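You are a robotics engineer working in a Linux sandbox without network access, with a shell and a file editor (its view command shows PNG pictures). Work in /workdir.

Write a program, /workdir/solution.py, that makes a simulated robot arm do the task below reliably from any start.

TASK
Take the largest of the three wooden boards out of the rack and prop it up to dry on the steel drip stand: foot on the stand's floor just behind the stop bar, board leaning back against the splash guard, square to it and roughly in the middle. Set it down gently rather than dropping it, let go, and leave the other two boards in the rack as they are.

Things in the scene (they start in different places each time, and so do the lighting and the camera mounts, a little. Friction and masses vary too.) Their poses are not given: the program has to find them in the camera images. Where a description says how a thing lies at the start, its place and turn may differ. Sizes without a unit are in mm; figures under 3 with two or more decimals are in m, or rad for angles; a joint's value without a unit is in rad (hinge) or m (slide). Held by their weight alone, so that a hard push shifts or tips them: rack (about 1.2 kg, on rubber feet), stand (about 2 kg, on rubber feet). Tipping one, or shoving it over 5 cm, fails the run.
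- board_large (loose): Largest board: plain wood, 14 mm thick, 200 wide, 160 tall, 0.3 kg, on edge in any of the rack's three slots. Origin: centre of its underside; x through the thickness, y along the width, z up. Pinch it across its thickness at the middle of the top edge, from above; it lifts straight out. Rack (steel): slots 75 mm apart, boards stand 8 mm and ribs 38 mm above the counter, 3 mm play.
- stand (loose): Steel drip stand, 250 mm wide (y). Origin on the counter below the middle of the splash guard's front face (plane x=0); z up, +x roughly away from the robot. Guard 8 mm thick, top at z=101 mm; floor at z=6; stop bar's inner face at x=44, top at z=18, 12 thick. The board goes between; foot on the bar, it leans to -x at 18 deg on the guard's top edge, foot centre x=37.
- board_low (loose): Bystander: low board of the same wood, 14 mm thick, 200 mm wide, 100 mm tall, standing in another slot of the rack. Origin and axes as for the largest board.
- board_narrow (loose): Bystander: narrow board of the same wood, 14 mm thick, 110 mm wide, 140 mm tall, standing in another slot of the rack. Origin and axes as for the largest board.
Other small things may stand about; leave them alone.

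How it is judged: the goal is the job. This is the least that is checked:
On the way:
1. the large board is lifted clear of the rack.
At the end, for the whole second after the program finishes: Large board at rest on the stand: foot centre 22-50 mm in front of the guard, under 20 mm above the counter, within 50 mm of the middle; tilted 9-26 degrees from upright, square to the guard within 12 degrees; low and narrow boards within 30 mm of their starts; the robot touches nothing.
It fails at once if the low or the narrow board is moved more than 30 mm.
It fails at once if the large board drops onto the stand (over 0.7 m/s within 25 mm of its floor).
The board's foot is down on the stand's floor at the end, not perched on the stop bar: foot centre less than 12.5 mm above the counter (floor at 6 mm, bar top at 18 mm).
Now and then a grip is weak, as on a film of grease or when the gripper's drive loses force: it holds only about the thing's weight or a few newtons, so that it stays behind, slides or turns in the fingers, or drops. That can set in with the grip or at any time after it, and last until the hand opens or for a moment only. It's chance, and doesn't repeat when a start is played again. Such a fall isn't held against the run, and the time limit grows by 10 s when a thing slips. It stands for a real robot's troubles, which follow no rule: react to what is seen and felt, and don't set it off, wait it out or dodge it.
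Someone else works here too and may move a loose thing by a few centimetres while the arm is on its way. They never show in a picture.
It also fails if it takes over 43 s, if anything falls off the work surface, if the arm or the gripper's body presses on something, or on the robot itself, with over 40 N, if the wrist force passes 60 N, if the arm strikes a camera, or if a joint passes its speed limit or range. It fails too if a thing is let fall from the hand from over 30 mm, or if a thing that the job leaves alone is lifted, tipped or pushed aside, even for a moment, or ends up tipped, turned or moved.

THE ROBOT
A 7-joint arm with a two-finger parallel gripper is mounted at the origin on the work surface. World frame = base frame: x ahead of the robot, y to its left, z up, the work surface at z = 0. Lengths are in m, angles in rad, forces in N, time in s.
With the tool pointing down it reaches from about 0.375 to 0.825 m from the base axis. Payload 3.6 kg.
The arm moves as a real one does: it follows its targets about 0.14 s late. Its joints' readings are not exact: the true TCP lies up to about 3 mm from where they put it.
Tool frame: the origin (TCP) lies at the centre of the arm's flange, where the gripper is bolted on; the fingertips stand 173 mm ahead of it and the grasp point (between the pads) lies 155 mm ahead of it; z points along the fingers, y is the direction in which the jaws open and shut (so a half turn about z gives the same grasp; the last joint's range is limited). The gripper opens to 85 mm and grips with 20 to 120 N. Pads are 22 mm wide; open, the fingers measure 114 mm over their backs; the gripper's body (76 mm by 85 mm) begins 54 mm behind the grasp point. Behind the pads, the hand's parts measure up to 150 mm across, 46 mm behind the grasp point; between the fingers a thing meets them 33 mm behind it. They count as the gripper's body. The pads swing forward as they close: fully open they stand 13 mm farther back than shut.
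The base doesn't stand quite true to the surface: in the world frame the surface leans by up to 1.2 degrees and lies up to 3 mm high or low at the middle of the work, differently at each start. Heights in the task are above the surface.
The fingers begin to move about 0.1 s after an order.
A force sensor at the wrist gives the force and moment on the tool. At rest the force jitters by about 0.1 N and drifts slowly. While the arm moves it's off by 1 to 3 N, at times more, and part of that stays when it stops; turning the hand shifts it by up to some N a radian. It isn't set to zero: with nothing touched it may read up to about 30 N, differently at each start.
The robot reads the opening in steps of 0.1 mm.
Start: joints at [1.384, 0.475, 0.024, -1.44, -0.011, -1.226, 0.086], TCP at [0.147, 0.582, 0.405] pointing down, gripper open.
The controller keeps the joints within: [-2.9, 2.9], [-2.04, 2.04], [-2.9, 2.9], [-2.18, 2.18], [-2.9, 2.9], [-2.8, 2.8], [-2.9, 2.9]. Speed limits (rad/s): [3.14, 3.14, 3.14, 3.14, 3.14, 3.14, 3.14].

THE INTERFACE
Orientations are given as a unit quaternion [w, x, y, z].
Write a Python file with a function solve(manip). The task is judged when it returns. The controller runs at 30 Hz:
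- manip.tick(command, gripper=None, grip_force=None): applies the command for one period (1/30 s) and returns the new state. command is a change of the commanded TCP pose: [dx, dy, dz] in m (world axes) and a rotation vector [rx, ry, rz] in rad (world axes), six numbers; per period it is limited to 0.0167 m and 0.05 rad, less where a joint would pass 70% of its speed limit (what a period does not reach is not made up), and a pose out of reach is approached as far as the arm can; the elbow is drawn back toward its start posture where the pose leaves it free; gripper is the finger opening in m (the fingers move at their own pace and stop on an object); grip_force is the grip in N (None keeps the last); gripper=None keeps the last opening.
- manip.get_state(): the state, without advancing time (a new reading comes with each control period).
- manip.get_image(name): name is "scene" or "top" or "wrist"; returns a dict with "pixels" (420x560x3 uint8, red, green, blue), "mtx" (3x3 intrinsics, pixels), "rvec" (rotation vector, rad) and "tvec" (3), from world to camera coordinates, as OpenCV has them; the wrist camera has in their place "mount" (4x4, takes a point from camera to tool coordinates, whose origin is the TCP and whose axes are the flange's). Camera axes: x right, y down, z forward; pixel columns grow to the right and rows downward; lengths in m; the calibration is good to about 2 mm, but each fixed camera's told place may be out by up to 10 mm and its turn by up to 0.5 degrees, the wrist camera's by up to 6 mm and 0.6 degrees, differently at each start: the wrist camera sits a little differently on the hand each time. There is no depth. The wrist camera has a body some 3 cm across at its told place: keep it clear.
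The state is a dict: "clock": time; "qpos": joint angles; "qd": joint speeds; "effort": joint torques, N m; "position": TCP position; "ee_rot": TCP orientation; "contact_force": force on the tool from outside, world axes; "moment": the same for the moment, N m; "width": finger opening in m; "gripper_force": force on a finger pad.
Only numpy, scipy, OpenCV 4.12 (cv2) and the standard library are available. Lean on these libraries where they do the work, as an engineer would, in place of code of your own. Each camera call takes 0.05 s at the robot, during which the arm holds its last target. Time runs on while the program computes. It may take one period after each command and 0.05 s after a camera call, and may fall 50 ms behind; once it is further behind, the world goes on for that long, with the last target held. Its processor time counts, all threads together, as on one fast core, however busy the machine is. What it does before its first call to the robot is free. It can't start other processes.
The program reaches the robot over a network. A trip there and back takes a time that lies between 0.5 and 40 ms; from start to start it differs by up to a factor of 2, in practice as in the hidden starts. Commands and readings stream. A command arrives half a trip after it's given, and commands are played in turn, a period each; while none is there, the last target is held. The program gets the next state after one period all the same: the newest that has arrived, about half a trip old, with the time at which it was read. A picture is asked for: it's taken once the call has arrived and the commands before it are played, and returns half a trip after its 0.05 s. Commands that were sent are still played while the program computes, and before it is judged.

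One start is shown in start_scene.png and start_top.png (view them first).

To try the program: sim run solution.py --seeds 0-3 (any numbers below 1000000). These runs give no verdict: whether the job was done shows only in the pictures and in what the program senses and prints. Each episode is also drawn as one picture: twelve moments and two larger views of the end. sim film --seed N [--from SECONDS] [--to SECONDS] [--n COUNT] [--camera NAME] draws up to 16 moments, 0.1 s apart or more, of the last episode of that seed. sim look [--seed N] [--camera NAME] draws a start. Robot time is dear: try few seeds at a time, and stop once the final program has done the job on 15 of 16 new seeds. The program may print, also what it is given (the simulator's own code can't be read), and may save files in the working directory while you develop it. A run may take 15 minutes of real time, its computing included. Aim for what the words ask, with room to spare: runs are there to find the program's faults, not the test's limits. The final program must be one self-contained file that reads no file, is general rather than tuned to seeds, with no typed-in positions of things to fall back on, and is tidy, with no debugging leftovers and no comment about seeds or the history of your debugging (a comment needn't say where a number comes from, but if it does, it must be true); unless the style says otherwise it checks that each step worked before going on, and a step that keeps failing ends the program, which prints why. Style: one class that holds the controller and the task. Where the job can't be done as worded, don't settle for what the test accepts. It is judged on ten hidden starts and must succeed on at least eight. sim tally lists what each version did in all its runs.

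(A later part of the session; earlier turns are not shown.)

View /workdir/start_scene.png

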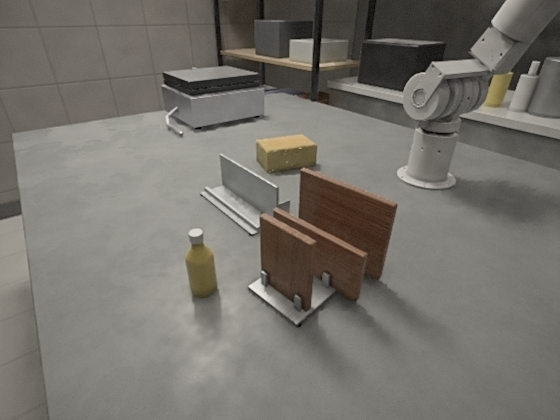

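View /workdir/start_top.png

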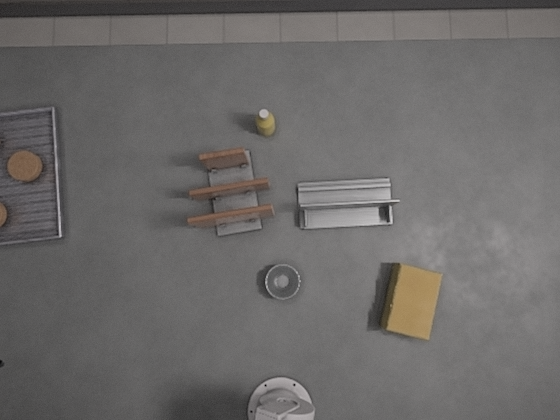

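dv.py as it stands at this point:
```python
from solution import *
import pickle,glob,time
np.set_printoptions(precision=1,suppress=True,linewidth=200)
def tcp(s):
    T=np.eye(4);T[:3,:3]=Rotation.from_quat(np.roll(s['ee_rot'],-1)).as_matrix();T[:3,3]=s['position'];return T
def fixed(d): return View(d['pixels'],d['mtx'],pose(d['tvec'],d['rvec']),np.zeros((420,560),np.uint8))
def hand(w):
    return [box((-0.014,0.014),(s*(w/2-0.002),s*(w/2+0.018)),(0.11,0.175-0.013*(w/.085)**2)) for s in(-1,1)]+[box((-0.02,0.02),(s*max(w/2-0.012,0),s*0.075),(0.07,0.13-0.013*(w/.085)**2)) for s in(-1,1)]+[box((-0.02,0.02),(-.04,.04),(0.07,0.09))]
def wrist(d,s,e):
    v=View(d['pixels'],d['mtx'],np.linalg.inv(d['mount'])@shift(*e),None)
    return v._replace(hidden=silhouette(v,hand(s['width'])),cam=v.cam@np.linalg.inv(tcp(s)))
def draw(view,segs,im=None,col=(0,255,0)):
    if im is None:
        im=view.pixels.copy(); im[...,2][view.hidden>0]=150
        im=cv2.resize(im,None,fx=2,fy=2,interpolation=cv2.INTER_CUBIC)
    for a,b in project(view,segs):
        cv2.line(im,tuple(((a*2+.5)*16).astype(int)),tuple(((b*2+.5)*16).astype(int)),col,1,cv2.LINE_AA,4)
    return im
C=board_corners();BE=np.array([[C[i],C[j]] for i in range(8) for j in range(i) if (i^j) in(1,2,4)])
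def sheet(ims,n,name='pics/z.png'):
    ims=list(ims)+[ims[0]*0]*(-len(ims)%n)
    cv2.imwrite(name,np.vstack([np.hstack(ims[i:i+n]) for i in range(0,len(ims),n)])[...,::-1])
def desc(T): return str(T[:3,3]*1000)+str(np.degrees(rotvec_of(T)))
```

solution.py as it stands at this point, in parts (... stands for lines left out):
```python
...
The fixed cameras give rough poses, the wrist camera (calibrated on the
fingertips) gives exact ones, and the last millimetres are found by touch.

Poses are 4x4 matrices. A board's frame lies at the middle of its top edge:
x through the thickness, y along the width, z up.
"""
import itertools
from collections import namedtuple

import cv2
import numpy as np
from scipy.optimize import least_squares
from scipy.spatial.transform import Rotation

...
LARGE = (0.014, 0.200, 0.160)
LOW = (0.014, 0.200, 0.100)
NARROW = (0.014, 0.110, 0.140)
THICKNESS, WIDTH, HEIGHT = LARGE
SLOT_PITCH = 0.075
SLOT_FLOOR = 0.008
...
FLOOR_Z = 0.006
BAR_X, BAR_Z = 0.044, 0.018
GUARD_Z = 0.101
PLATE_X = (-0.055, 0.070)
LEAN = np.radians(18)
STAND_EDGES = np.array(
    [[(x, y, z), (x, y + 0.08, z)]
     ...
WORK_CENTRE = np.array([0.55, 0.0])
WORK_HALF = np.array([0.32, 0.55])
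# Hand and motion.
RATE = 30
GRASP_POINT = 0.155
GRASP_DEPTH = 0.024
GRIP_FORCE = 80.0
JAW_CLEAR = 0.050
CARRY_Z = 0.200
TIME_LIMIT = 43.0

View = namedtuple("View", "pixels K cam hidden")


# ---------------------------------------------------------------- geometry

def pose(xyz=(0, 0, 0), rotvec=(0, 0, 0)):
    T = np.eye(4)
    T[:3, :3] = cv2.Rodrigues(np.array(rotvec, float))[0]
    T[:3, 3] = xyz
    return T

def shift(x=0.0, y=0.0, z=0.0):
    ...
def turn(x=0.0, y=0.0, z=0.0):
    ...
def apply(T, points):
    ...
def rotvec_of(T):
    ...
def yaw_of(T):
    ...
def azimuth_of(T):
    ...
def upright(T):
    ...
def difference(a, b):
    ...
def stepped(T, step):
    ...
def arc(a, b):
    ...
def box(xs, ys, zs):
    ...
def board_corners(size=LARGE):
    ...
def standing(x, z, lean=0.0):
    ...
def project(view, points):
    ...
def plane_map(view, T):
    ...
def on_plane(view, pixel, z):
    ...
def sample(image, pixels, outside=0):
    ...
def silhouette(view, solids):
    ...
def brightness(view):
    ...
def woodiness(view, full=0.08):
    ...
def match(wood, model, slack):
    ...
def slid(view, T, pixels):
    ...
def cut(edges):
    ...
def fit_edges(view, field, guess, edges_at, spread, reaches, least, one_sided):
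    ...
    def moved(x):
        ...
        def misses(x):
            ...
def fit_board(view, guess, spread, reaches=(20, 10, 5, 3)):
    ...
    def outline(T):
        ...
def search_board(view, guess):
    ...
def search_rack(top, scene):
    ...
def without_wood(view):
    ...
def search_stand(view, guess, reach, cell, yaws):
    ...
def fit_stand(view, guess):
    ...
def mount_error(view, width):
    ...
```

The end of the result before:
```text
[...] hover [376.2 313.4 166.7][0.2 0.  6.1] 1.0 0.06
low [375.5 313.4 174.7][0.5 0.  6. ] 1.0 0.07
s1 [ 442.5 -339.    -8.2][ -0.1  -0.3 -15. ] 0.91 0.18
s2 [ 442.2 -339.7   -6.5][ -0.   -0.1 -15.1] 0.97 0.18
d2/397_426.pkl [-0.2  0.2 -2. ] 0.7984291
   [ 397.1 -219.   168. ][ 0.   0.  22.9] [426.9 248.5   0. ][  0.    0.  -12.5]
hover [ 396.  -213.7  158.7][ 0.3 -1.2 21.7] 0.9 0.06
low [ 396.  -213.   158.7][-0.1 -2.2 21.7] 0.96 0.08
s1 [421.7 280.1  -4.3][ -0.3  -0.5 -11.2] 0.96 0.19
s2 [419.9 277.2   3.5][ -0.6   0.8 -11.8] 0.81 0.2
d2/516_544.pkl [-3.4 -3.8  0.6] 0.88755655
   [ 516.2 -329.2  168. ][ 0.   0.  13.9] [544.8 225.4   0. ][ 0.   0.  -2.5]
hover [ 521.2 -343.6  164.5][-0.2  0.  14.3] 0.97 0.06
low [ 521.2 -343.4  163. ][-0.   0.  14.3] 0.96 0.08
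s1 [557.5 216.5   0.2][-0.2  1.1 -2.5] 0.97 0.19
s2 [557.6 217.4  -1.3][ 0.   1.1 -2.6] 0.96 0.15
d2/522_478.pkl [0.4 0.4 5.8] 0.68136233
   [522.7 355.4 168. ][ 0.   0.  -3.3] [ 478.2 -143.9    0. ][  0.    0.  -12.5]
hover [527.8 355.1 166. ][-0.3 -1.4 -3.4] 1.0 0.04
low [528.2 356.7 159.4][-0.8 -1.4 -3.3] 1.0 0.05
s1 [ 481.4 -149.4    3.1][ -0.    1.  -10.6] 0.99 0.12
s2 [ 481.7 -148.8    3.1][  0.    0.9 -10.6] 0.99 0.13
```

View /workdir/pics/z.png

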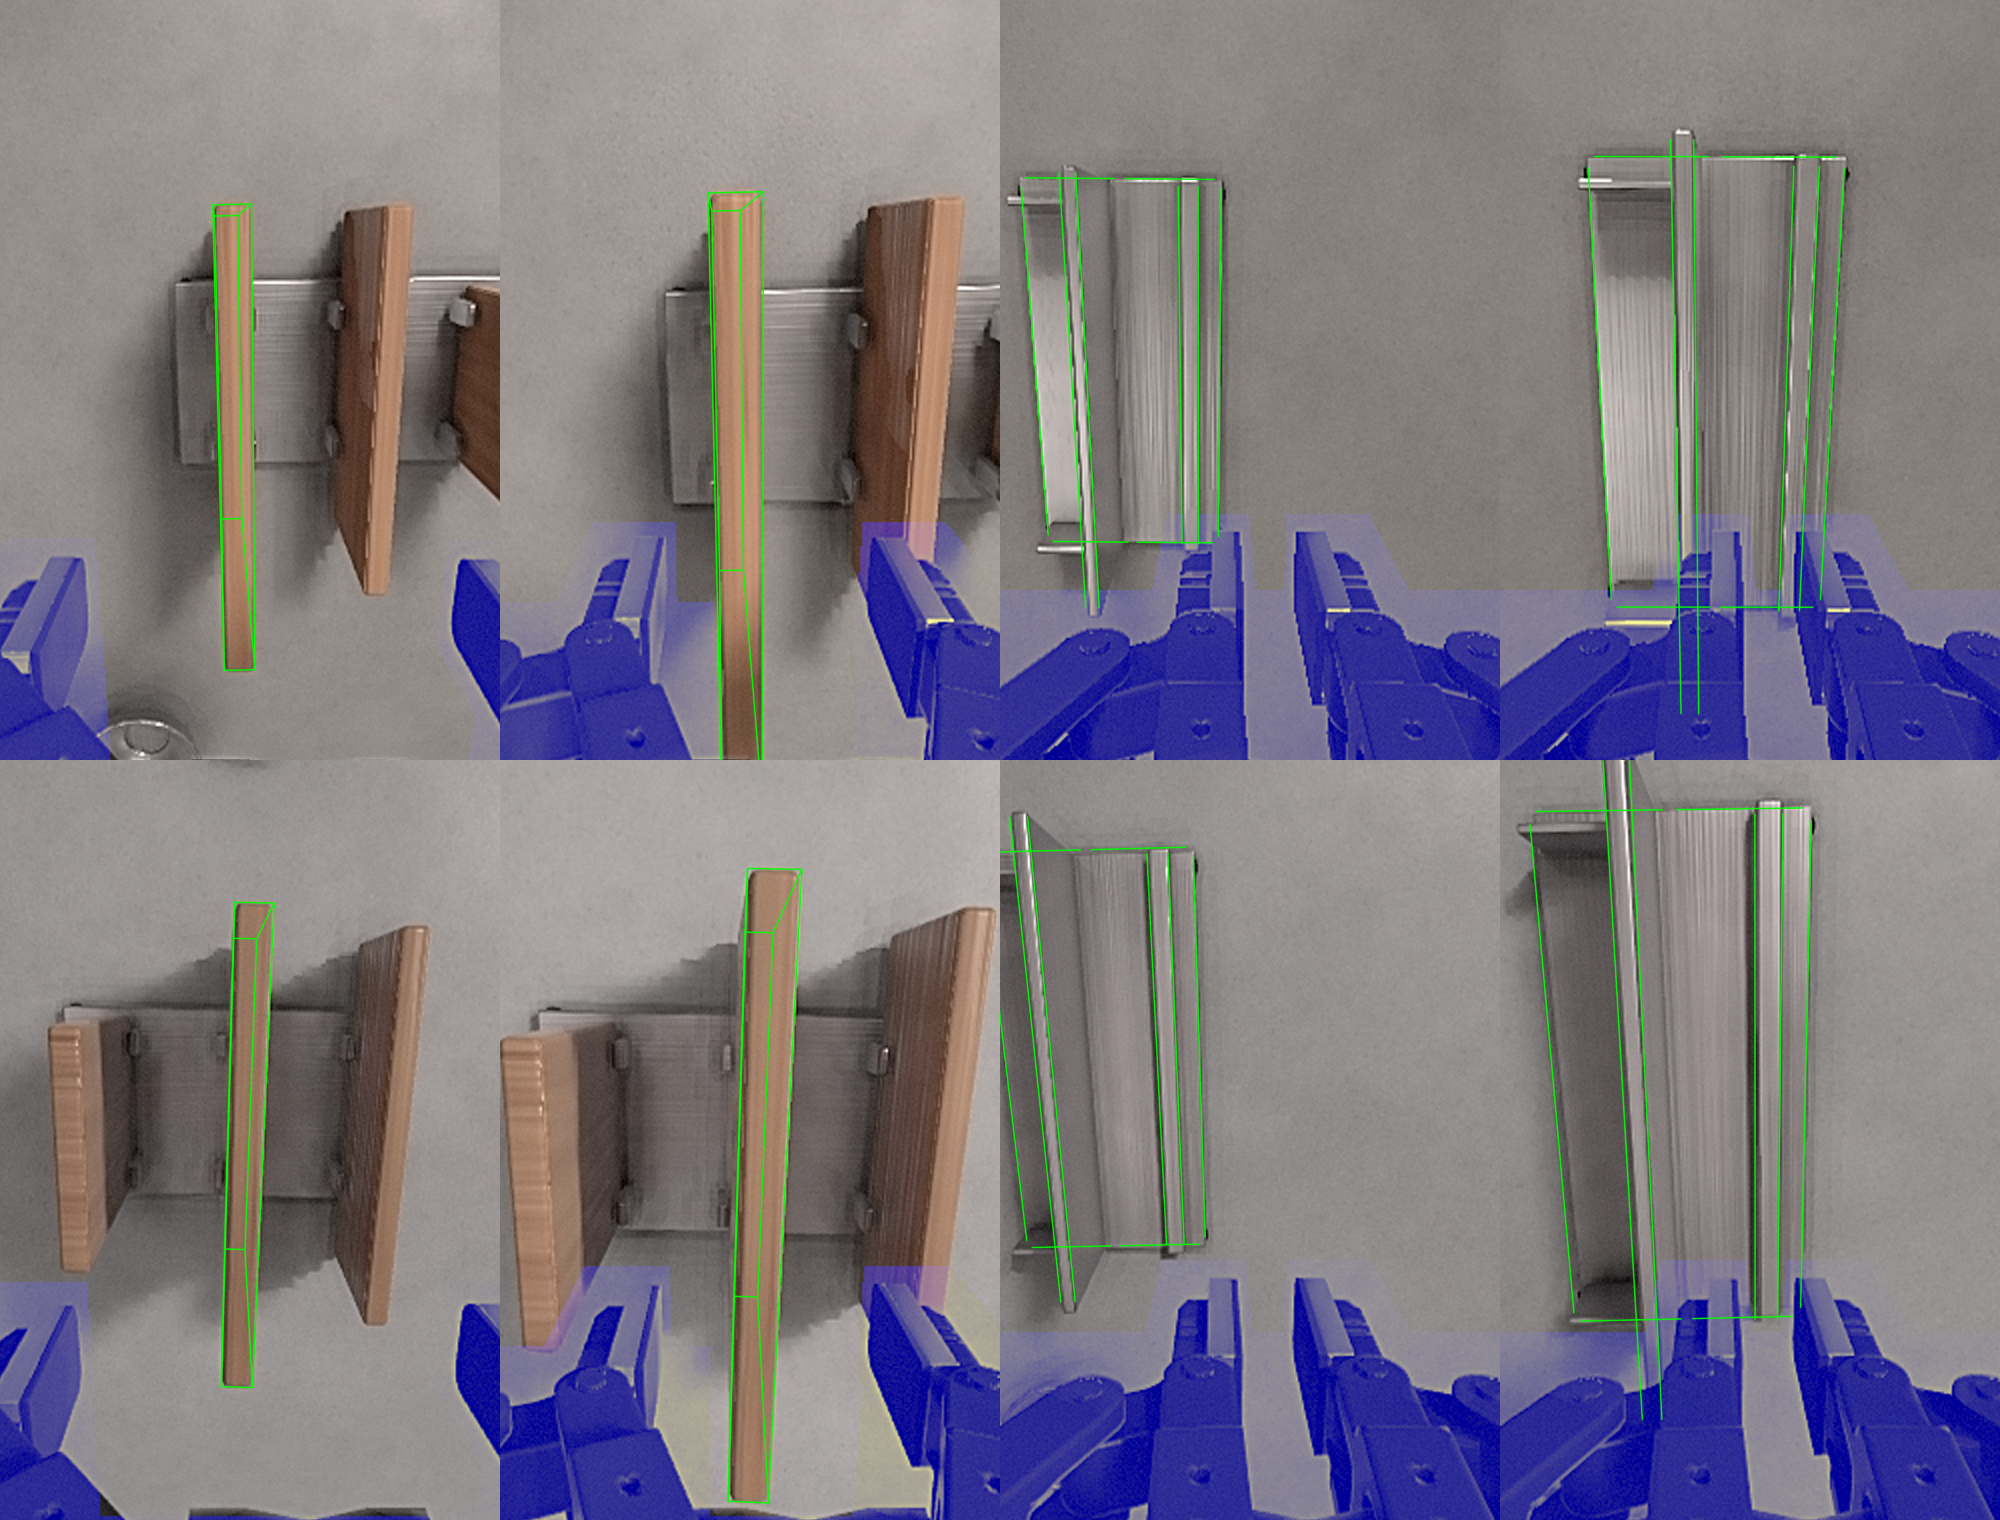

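```bash
cd /workdir; cp solution.py part1.py; cat > part2.py <<'E'


def hand_solids(width):
    """Boxes round the parts of the gripper that the wrist camera sees."""
    back = 0.013 * (width / 0.085) ** 2
    solids = [box((-0.02, 0.02), (-0.04, 0.04), (0.07, 0.09))]
    for side in (-1, 1):
        solids.append(box((-0.014, 0.014), side * (width / 2 + np.array([-0.002, 0.018])),
                          (0.11, 0.175 - back)))
        solids.append(box((-0.02, 0.02), side * np.array([max(width / 2 - 0.012, 0), 0.075]),
                          (0.07, 0.13 - back)))
    return solids


# -------------------------------------------------------------------- task

class BoardPropper:
    """Arm controller and task. A step that fails for good raises RuntimeError."""

    def __init__(self, manip):
        self.manip = manip
        self.state = manip.get_state()
        self.target = self.tool()       # the commanded tool pose
        self.wrenches = deque([self.raw_wrench()], maxlen=6)
        self.zero = self.raw_wrench()
        self.mount_fix = np.eye(4)
        self.grasp = None               # tool pose in the board's frame, as planned
        self.held = None                # board pose in the tool's frame, while it is held
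        self.board = self.stand = None

    # ---- controller

    def tool(self):
        turned = Rotation.from_quat(np.roll(self.state["ee_rot"], -1))
        return pose(self.state["position"], turned.as_rotvec())

    def raw_wrench(self):
        return np.r_[self.state["contact_force"], self.state["moment"]]

    def tare(self):
        self.zero = np.mean(self.wrenches, axis=0)

    def wrench(self):
        return (self.wrenches[-1] + self.wrenches[-2]) / 2 - self.zero

    def tick(self, step=np.zeros(6), **jaws):
        self.state = self.manip.tick(step, **jaws)
        self.target = stepped(self.target, step)
        self.wrenches.append(self.raw_wrench())

    def wait(self, seconds):
        for _ in range(round(seconds * RATE)):
            self.tick()

    def halt(self):
        """Take back the part of the command that the arm hasn't followed yet."""
        step = difference(self.target, self.tool())
        n = int(max(np.linalg.norm(step[:3]) / 0.012, np.linalg.norm(step[3:]) / 0.04)) + 1
        for _ in range(n):
            self.tick(step / n)

    def move(self, goal, speed, turn_speed=1.0, ramp=0.3, touch=None):
        """Move the tool to `goal`. True if the test `touch` of the wrench stopped it."""
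        path = arc(self.target, goal)
        steps = np.array([difference(path(s), path(s + 0.125)) for s in np.arange(0, 1, 0.125)])
        cruise = max(np.linalg.norm(steps[:, :3], axis=1).sum() / speed,
                     np.linalg.norm(steps[:, 3:], axis=1).sum() / turn_speed)
        profile = np.convolve(np.ones(int(cruise * RATE) + 1),
                              np.hanning(int(ramp * RATE) + 3)[1:-1])
        for s in np.r_[np.cumsum(profile) / profile.sum(), np.ones(7)]:
            self.tick(difference(self.target, path(s)))
            if touch and touch(self.wrench()):
                self.halt()
                return True
        return False

    def settle(self, tolerance=0.001):
        """Steer out what is left between the commanded and the measured pose."""
        goal = self.target
        for i in range(RATE):
            error = difference(self.tool(), goal)
            if i > 1 and np.linalg.norm(error[:3]) < tolerance and np.linalg.norm(error[3:]) < 0.005:
                break
            self.tick(0.08 * error)
        self.target = goal

    def set_jaws(self, width, force=None):
        """Order an opening and wait until the fingers stand still."""
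        self.tick(gripper=width, grip_force=force)
        self.wait(0.2)
        for _ in range(RATE):
            before = self.state["width"]
            self.wait(2 / RATE)
            if abs(self.state["width"] - before) < 0.0003:
                break

    # ---- cameras

    def fixed_view(self, name):
        image = self.manip.get_image(name)
        return View(image["pixels"], image["mtx"], pose(image["tvec"], image["rvec"]),
                    np.zeros(image["pixels"].shape[:2], np.uint8))

    def hand_view(self):
        """A wrist picture in the tool's frame."""
        image = self.manip.get_image("wrist")
        self.tick()
        view = View(image["pixels"], image["mtx"],
                    np.linalg.inv(image["mount"]) @ self.mount_fix, None)
        return view._replace(hidden=silhouette(view, hand_solids(self.state["width"])))

    def in_world(self, view):
        return view._replace(cam=view.cam @ np.linalg.inv(self.tool()))

    def survey(self):
        """Calibrate the wrist camera, find board and stand roughly and plan the grasp."""
        for _ in range(TRIES):
            error, score = mount_error(self.hand_view(), self.state["width"])
            if score > 0.35:
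                self.mount_fix = shift(*error)
                break
        else:
            raise RuntimeError("the fingertips can't be made out in the wrist picture")
        for _ in range(TRIES):
            top = self.fixed_view("top")
            self.board, board_score = search_rack(top, self.fixed_view("scene"))
            self.stand, stand_score = search_stand(
                without_wood(top), shift(*WORK_CENTRE), WORK_HALF - (0, 0.1), 0.003,
                np.radians(np.arange(-40, 41, 2.5)))
            if board_score > 0.5 and stand_score > 0.6:
                break
        else:
            raise RuntimeError("the rack or the stand isn't found by the fixed cameras")
        wrist_turn = max(np.pi / 2 + yaw_of(T) - azimuth_of(T) for T in (self.board, self.stand))
        half_turn = np.pi if wrist_turn > np.radians(145) else 0.0
        self.grasp = (shift(z=GRASP_POINT - GRASP_DEPTH)
                      @ turn(z=np.pi / 2 + half_turn) @ turn(x=np.pi))

    # ---- task

    def run(self):
        self.survey()
        self.locate_board()
        self.grip_board()
        self.lift_board()
        self.carry_board()
        self.lower_board()
        self.lean_board()
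        self.let_go()
        self.inspect()

    def bumped(self, wrench):
        return np.linalg.norm(wrench[:3]) > 9.0

    def locate_board(self):
        for _ in range(TRIES):
            self.move(upright(self.board) @ self.grasp @ shift(-0.015, 0, -0.135), 0.45, 1.2, 0.5)
            self.settle(0.003)
            view = self.in_world(self.hand_view())
            board, agree = fit_board(view, search_board(view, self.board), LOOSE)
            log('board',board,agree)
            if agree > 0.7 and abs(board[2, 3] - self.board[2, 3]) < 0.025:
                self.board = upright(board)
                return
        raise RuntimeError("the large board isn't found by the wrist camera")

    def grip_board(self):
        self.tick(gripper=JAW_CLEAR)
        for _ in range(TRIES):
            self.move(self.board @ self.grasp @ shift(z=-0.060), 0.25)
            self.settle()
            view = self.in_world(self.hand_view())
            board, agree = fit_board(view, search_board(view, self.board), LEVEL)
            log('board low',board,agree)
            moved = np.linalg.norm(board[:2, 3] - self.board[:2, 3])
            self.board = upright(board)
            if moved < 0.006:
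                break
        self.tare()
        if self.move(self.board @ self.grasp, 0.10, touch=self.bumped):
            raise RuntimeError("bump")
        self.settle()
        self.tare()
        self.set_jaws(0.0, 20.0)
        log('closed',self.wrench(),self.state['width'],self.state['gripper_force'])
        self.set_jaws(0.0, GRIP_FORCE)
        log('closed',self.wrench(),self.state['width'],self.state['gripper_force'])
        self.held = np.linalg.inv(self.grasp)
        self.check_hold()

    def check_hold(self):
        view = self.hand_view()
        held, agree = fit_board(view, self.held, (0.001, 0.01, 0.01, 0.1, 0.005, 0.005))
        log('held',self.grasp@held,agree,self.wrench(),self.state['width'],self.state['gripper_force'])
        return self.in_world(view)

    def place(self, board, *args, **kwargs):
        """Move the held board to a pose in the stand's frame."""
        return self.move(self.stand @ board @ np.linalg.inv(self.held), *args, **kwargs)

    def board_on_stand(self):
        return np.linalg.inv(self.stand) @ self.tool() @ self.held

    def lift_board(self):
        self.move(shift(z=0.018) @ self.target, 0.08, touch=self.bumped)
        self.check_hold()
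        self.move(shift(z=CARRY_Z - 0.026) @ self.target, 0.25)
        self.check_hold()

    def look_at_stand(self):
        stand, agree = fit_stand(self.check_hold(), self.stand)
        log('stand',stand,agree)
        self.stand = upright(stand)

    def carry_board(self):
        self.place(standing(0.055, CARRY_Z), 0.4, 1.0, 0.6)
        self.settle(0.003)
        self.look_at_stand()
        self.tare()
        self.place(standing(0.036, 0.125), 0.2, touch=self.bumped)
        self.place(standing(0.036, 0.045), 0.12, touch=self.bumped)
        self.settle()
        self.look_at_stand()

    def lower_board(self):
        self.tare()
        self.place(standing(0.015, 0.035), 0.08, touch=self.bumped)
        self.wait(0.1)
        self.tare()
        hit = self.place(standing(0.015, -0.010), 0.02, ramp=0.1, touch=lambda w: w[2] > 3.0)
        foot = apply(self.board_on_stand(), (0, 0, -HEIGHT))
        log('floor',hit,foot*1000,self.wrench())
        self.stand = self.stand @ shift(z=foot[2] - FLOOR_Z)
        self.place(standing(0.015, FLOOR_Z + 0.004), 0.03, ramp=0.1)
        self.tare()
        axis = self.stand[:3, 1]
        hit = self.place(standing(0.045, FLOOR_Z + 0.004), 0.02, ramp=0.1, touch=lambda w: w[3:] @ axis > 0.45)
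        foot = apply(self.board_on_stand(), (0, 0, -HEIGHT))
        log('bar',hit,foot*1000,self.wrench())
        self.stand = self.stand @ shift(x=foot[0] + THICKNESS / 2 - BAR_X)

    def lean_board(self):
        x = BAR_X - THICKNESS - 0.001
        self.place(standing(x, FLOOR_Z + 0.003, LEAN - 0.035), 0.1, 0.35)
        log('leant',self.board_on_stand(),self.wrench())
        self.tare()
        hit = self.place(standing(x, FLOOR_Z - 0.006, LEAN - 0.035), 0.012, ramp=0.1, touch=lambda w: w[2] > 2.5)
        log('down',hit,apply(self.board_on_stand(), (0, 0, -HEIGHT))*1000,self.wrench())

    def let_go(self):
        self.board = self.tool() @ self.held
        self.held = None
        self.set_jaws(0.040)
        log('open',self.wrench())
        self.tare()
        self.move(self.target @ shift(z=-0.07), 0.15, touch=self.bumped)

    def inspect(self):
        self.move(self.stand @ standing(0.075, 0.14) @ self.grasp, 0.25)
        self.settle(0.003)
        view = self.in_world(self.hand_view())
        board, agree = fit_board(view, self.board, (0.01, 0.01, 0.01, 0.02, 0.05, 0.05))
        log('final',np.linalg.inv(self.stand)@board@shift(z=-HEIGHT),agree)
        stand, agree = fit_stand(view, self.stand)
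        log('final stand',np.linalg.inv(self.stand)@stand,agree)


def solve(manip):
    try:
        BoardPropper(manip).run()
    except RuntimeError as reason:
        print("Stopped:", reason)
E
python3 - <<'E'
s=open('part1.py').read()
s=s.replace("import namedtuple","import deque, namedtuple")
s=s.replace("TIME_LIMIT = 43.0\n","""TIME_LIMIT = 43.0
TRIES = 3

# Uncertainty of a guess at the board's pose, along and about its own axes.
LOOSE = (0.01, 0.01, 0.01, 0.01, 0.01, 0.05)
LEVEL = (0.01, 0.01, 0.001, 0.005, 0.01, 0.05)
""")
open('part1.py','w').write(s)
E
cat > rec.py <<'E'


import pickle as _pk, os as _os, hashlib as _h
_L={'ev':[]}
def log(*a):
    np.set_printoptions(precision=2,suppress=True,linewidth=200)
    f=lambda x: (str((x[:3,3]*1000).round(1))+str(np.degrees(rotvec_of(x)).round(1))) if getattr(x,'shape',0)==(4,4) else ('%.4g'%x if isinstance(x,float) else str(x))
    print('%.1f'%_L['t'],*map(f,a)); _L['ev'].append(('log',_L['t'],a))
class _P:
    def __init__(s,m): s.m=m
    def get_state(s): return s.m.get_state()
    def tick(s,c,**k):
        r=s.m.tick(c,**k);_L['t']=r['clock'];_L['ev'].append(('st',r,np.array(c),k));return r
    def get_image(s,n):
        r=s.m.get_image(n);_L['ev'].append(('im',n,r));return r
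_solve=solve
def solve(manip):
    _L['ev']=[];_L['t']=0
    name=_h.md5(np.asarray(manip.get_state()['contact_force']).round(0).tobytes()).hexdigest()[:5]
    try: _solve(_P(manip))
    finally:
        print('rec',name,'qmax',np.abs([e[1]['qpos'] for e in _L['ev'] if e[0]=='st']).max(0).round(2))
        _pk.dump(_L['ev'],open(f'rec/{name}.pkl','wb'))
E
mkdir -p rec; cat part1.py part2.py > solution.py; cat solution.py rec.py > dev.py; sim run dev.py --seeds 1-3
```

```text
seed 1: ran (26.14 s, 0.51 s of it while the program computed)
  peaks (forces smoothed over 0.04 s; joint_speed as a share of its limit): {'wrist_N': 44.19, 'joint_speed': 0.51}
  printed:
    4.5 board [ 519.8 -343.6  164.7][-0.1 -0.  14.4] 1
    5.7 board low [ 521.1 -342.5  164.5][-0.1 -0.1 14.2] 1
    7.4 closed [-1.45  0.35  3.7   0.05  0.54  0.  ] 0.01377 21.7
    7.7 closed [-2.37  1.18  8.27  0.22  0.77 -0.01] 0.0131 78.77
    7.8 held [ 0.2  0.4 -1.7][-1.1  0.1  0.1] 1 [-2.7   1.53  8.76  0.25  0.84 -0.  ] 0.0131 78.86
    8.0 held [ 0.2  0.5 -1.9][-1.1  0.1  0.1] 1 [-2.94  1.72  9.32  0.33  0.91  0.  ] 0.0131 78.85
    9.4 held [ 0.2  0.3 -2.5][-0.4  0.   0.1] 1 [-0.17  0.07 -2.55  0.    0.01  0.  ] 0.0131 77.88
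    11.9 held [ 0.5  0.5 -4.3][0.  0.1 0.1] 1 [-0.42 -0.77 -2.65 -0.    0.04 -0.04] 0.0131 77.9
    11.9 stand [521.6 217.6   1.6][ 0.1  0.8 -2.4] 0.59
    14.7 held [ 0.4  0.6 -6.2][1.2 0.1 0.1] 1 [-0.09  0.35  0.32 -0.    0.01 -0.  ] 0.0131 78.65
    14.7 stand [558.9 247.4  -1. ][ 0.1  1.5 -2.8] 0.7544
    18.3 floor True [24.2  -1.5   1.33] [-0.63  0.88  9.73 -0.43  0.41 -0.06]
    19.9 bar True [39.69 -1.63  9.71] [-3.36 -0.95 -9.32  0.38  0.87  0.17]
    21.3 leant [ -5.9  -1.7 163.9][  0.1 -16.   -0.2] [-2.2  -0.68 -9.33  0.42  0.72  0.04]
    21.9 down True [38.38 -0.89  8.82] [-1.95  0.69  6.18 -0.17  0.09  0.03]
    22.3 open [ 0.97 -0.05  3.16  0.   -0.45 -0.07]
    24.7 final [34.6 -4.   8.9][ -0.5 -16.3   0.3] 1
    24.7 final stand [ 11.  -33.4   3.1][ 0.1 -0.1  0.2] 0.898
    rec cb39a qmax [1.39 0.66 0.16 1.77 0.14 1.48 2.33]
seed 2: ran (24.49 s, 0.59 s of it while the program computed)
  peaks (forces smoothed over 0.04 s; joint_speed as a share of its limit): {'wrist_N': 18.82, 'joint_speed': 0.38}; upsets: ['stand was moved 19 mm at 12.9 s']
  printed:
    2.5 board [376.4 313.1 166.5][ 0.2 -0.   6. ] 1
    3.8 board low [375.6 314.5 166.5][ 0.1 -1.   6. ] 0.9783
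    5.6 closed [ 0.13 -0.57  2.32 -0.13 -0.12 -0.  ] 0.01377 26.09
    5.9 closed [ 0.22 -0.39  5.63 -0.1  -0.11 -0.05] 0.0131 78.49
    6.0 held [  1.3   1.  -12.5][ 7.  -2.5  0.1] 1 [ 0.11 -0.41  5.7  -0.1  -0.1  -0.05] 0.0131 78.49
    6.9 held [  1.7   1.4 -18.2][ 7.7 -2.3  0. ] 1 [ 1.14  0.16 -3.26  0.02 -0.26  0.04] 0.0131 79.54
    8.2 held [-0.3  0.1 -7.3][ 2.7 -2.7 -0.6] 0.8846 [ 0.06  0.02 -2.85  0.01 -0.01  0.  ] 0.0131 79.65
    11.1 held [  0.4   0.8 -10.2][ 1.8 -2.5 -0.9] 1 [ 0.4   0.16 -2.99  0.18 -0.08 -0.  ] 0.0131 79.59
    11.1 stand [ 445.7 -337.8   -4.8][ -0.   -0.5 -14.8] 0.9873
    13.5 held [ 0.8  0.9 -6.4][-0.5 -0.  -0.5] 0.963 [-0.2   0.17 -0.17 -0.01  0.01 -0.  ] 0.0131 79.59
    13.5 stand [ 400.7 -316.5  -35.2][ -0.2   0.  -14.7] 0.4222
    16.4 floor True [54.86 -4.73 33.57] [ 2.45 -0.45 10.1   0.32 -0.37  0.14]
    18.2 bar True [23.95  0.52  7.85] [-3.27  1.56  0.55  0.32  0.71  0.1 ]
    19.5 leant [ -6.5  -0.8 164.4][ -0.1 -16.    0.1] [-0.33 -0.4   2.42 -0.    0.34 -0.08]
    20.3 down True [39.24 -1.94  7.88] [-1.75  1.43  7.96  0.26 -0.14  0.09]
    20.7 open [-5.9   2.08  2.32  0.35  1.1  -0.05]
    23.1 final [42.6 -0.4  8.2][  0.4 -17.9   0.3] 0.9737
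    23.1 final stand [ 17.4 -10.4   0.8][ 0.1 -0.2  0.2] 0.8
    rec 4e01c qmax [1.38 0.55 0.2  2.05 0.24 1.45 2.17]
seed 3: ran (24.08 s, 0.51 s of it while the program computed)
  peaks (forces smoothed over 0.04 s; joint_speed as a share of its limit): {'wrist_N': 12.25, 'joint_speed': 0.42}; upsets: ['stand was moved 25 mm at 1.5 s']
  printed:
    4.0 board [ 395.8 -214.2  156.6][ 0.4 -1.4 21.6] 0.9444
    5.2 board low [ 396.4 -212.1  156.3][ 0.2 -1.8 21.7] 1
    7.0 closed [ 0.92  0.82  3.31  0.24 -0.34  0.03] 0.01377 20.26
    7.3 closed [ 0.16  1.64  9.19  0.46 -0.21  0.02] 0.0131 78.03
    7.4 held [0.1 2.4 2. ][-5.5  0.1 -0.7] 0.6538 [ 0.19  1.68  9.59  0.46 -0.22  0.02] 0.0131 78.04
    7.6 held [ 0.2  0.8 -1.8][-0.5 -2.7 -0.2] 1 [ 0.24  1.9  10.57  0.53 -0.26  0.03] 0.0131 78.43
    8.9 held [ 0.6  0.7 -3. ][0.1 0.  0. ] 1 [ 0.04 -0.03 -3.71  0.01 -0.02  0.  ] 0.0131 78.34
    11.1 held [ 0.9  1.2 -2.9][-1.3 -0.2 -0.2] 0.5556 [ 0.56 -0.13 -3.61 -0.   -0.03 -0.  ] 0.0131 78.39
    11.1 stand [421.2 278.3  -7. ][  0.1  -0.3 -11.4] 0.9623
    13.6 held [0.2 0.6 0.2][-1.9 -2.7 -0.2] 1 [ 0.09 -0.19 -0.1  -0.01  0.    0.  ] 0.0131 78.27
    13.6 stand [399.4 317.5  -8.2][  0.3   0.5 -10.6] 0.439
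    17.0 floor True [27.56 -1.27  5.57] [-2.22 -0.74 10.5   0.51  0.65  0.07]
    17.9 bar True [23.72 -1.17  9.28] [-2.3   0.08  0.56 -0.12  0.67 -0.01]
    19.2 leant [ -7.7  -0.2 164.2][ -0.1 -16.    0. ] [ 0.31 -0.36  1.96  0.01  0.88  0.11]
    19.9 down True [37.32  0.86  8.16] [ 0.33 -0.46  3.55 -0.06 -0.18 -0.  ]
    20.3 open [-6.18  1.19  2.31  0.27  1.09 -0.21]
    22.7 final [41.3 -3.6 13.5][ -0.2 -18.3   0.4] 1
    22.7 final stand [ 15.6 -21.7   6.7][ 0.1 -0.1  0.2] 0.7843
    rec cba1d qmax [1.38 0.48 0.27 2.01 0.25 1.37 2.45]
seed 1 drawn, picture: /workdir/pics/film_19_1.png
seed 2 drawn, picture: /workdir/pics/film_19_2.png
seed 3 drawn, picture: /workdir/pics/film_19_3.png
3 run
```

```bash
cd /workdir; cat > v1.py <<'E'
from dv import *
import sys
out=[]
for n in sys.argv[1:]:
    ev=pickle.load(open(f'rec/{n}.pkl','rb'))
    ims=[e[2]['pixels'] for e in ev if e[0]=='im' and e[1]=='wrist']
    out+=[i[:,80:480] for i in [ims[3]]+ims[-4:]]
sheet(out,5)
E
python3 v1.py cb39a 4e01c cba1d
```

View /workdir/pics/z.png

View /workdir/pics/film_19_1.png

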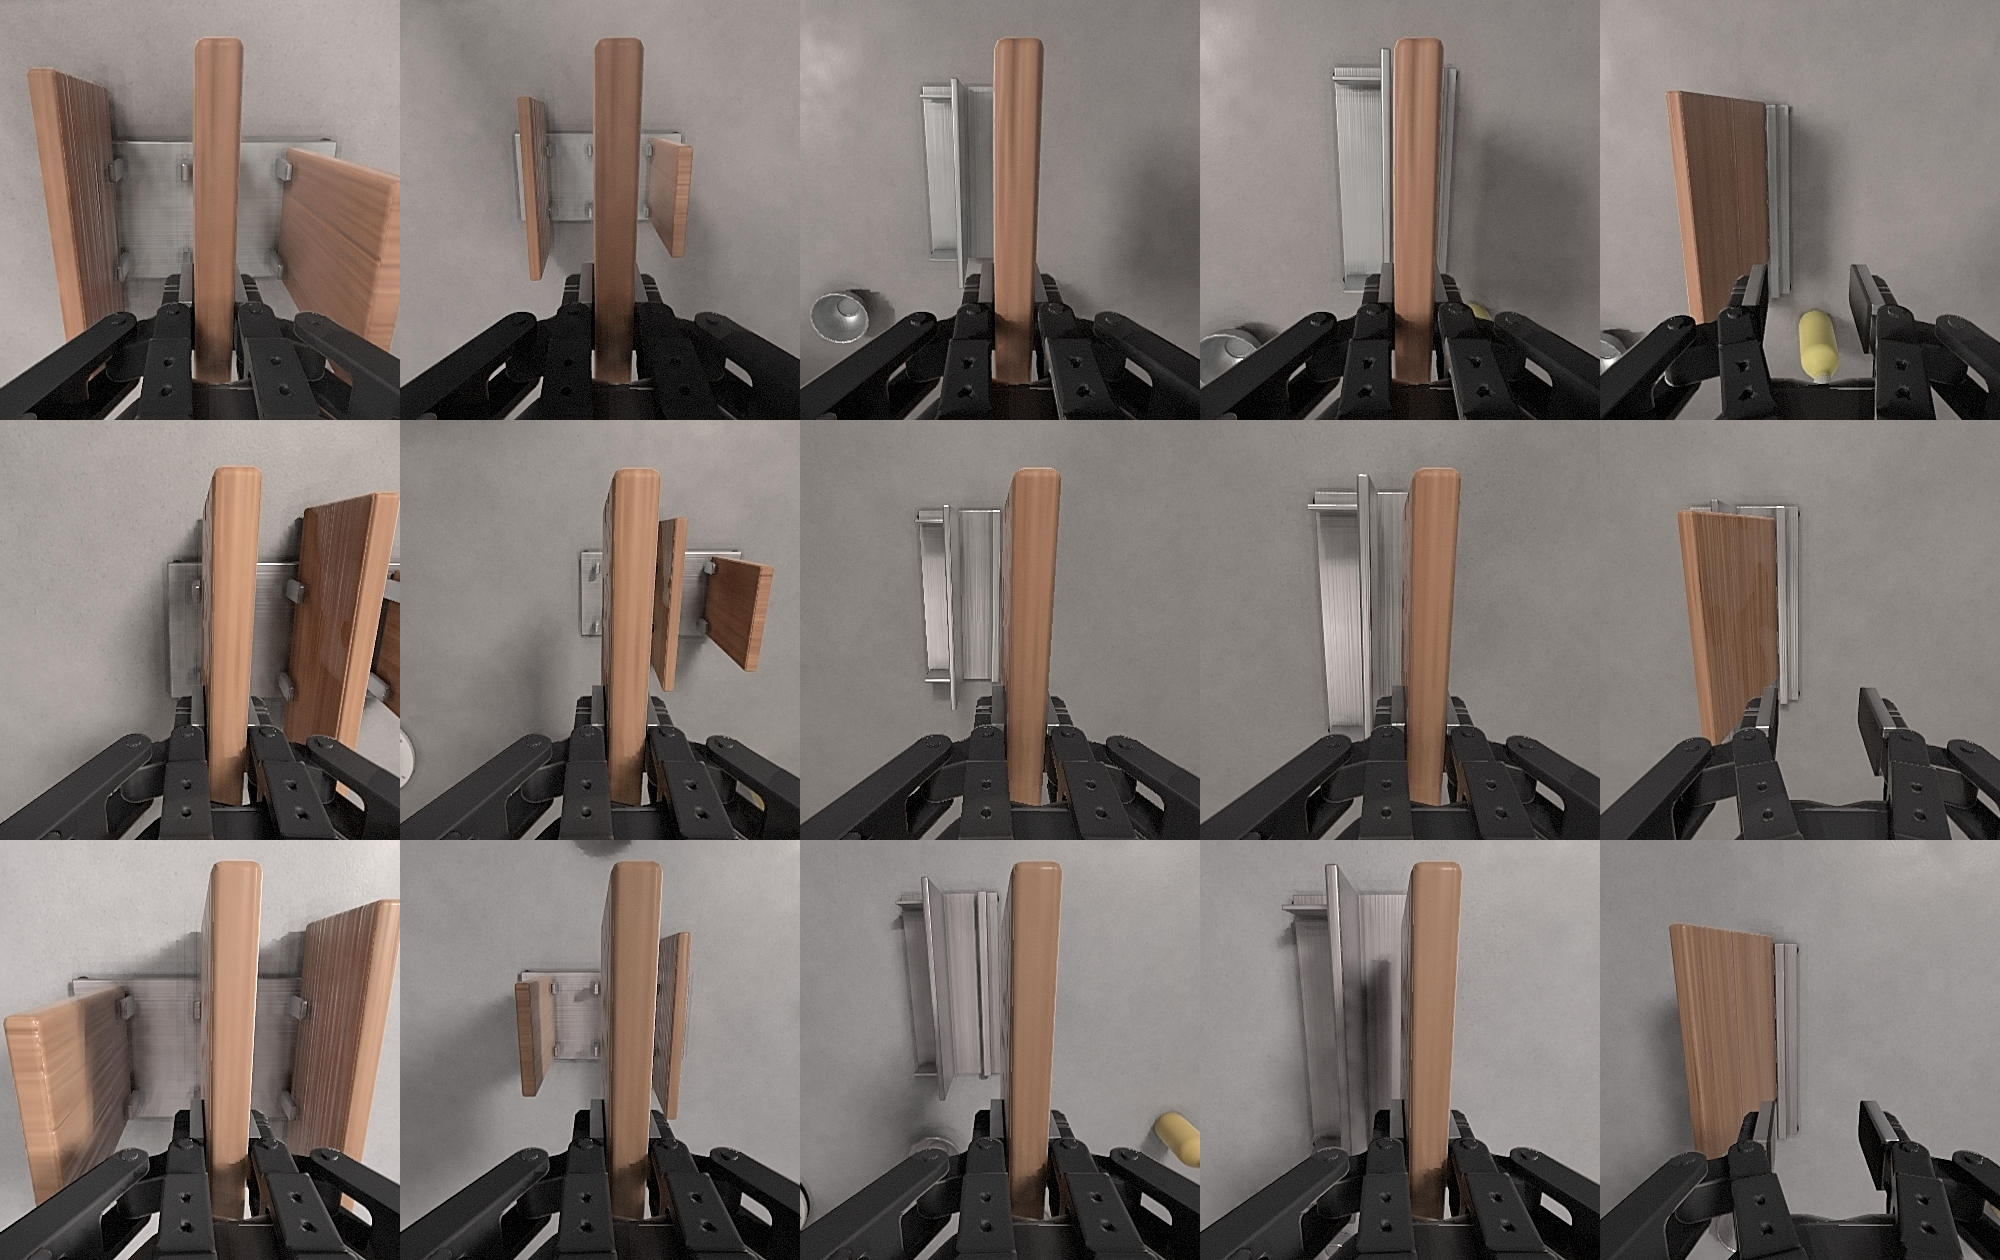

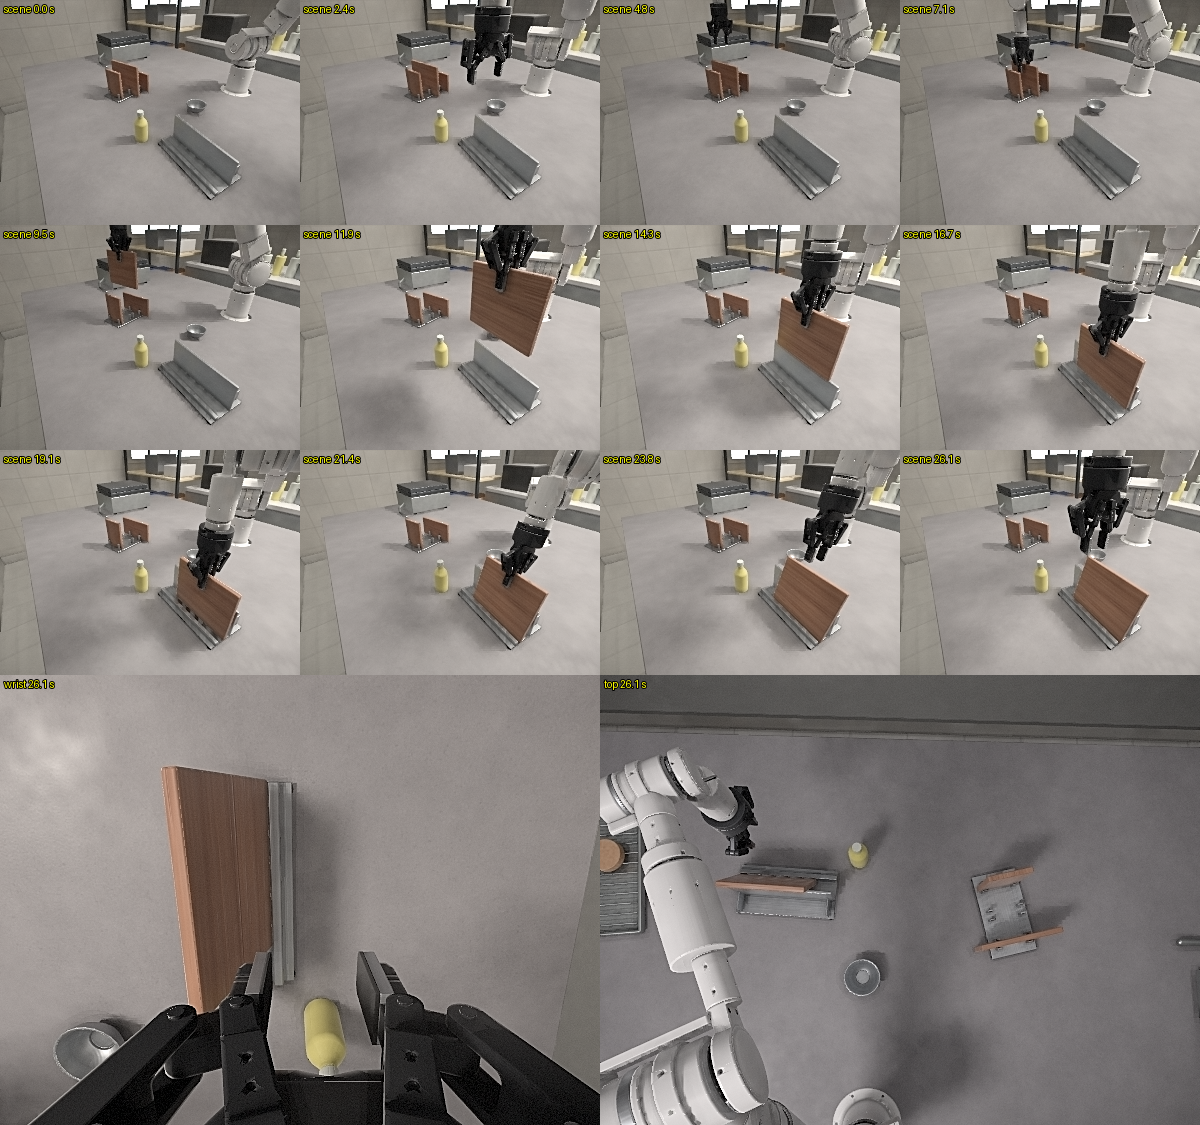

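```bash
cd /workdir; cat > t4.py <<'E'
from dv import *
out=[]
for f in sorted(glob.glob('d2/*')):
    L=pickle.load(open(f,'rb'));_,s,I=L['im'][0];w=I['wrist']
    e,sc=mount_error(View(w['pixels'],w['mtx'],np.linalg.inv(w['mount']),None),s['width'])
    tag,s,I=L['im'][3]
    v=wrist(I['wrist'],s,e);T,sc=fit_stand(v,L['S'])
    for z in (0.06,):
        A=np.array([[0,-.0004,.16],[.0004,0,-.08],[0,0,1]])[[1,0,2]]
        A=np.array([[.0004,0,-.08],[0,-.0004,.16],[0,0,1]])
        im=cv2.warpPerspective(v.pixels,plane_map(v,T@shift(z=z))@A,(450,800),flags=cv2.WARP_INVERSE_MAP|cv2.INTER_CUBIC)
        for y in(-.11,-.1,.1,.11): cv2.line(im,(0,int((.16-y)/.0004)),(60,int((.16-y)/.0004)),(0,255,0))
        for x in(-.05,-.008): cv2.line(im,(int((x+.08)/.0004),0),(int((x+.08)/.0004),80),(0,255,0))
        out.append(im)
sheet(out,4)
E
python3 t4.py
```

View /workdir/pics/z.png

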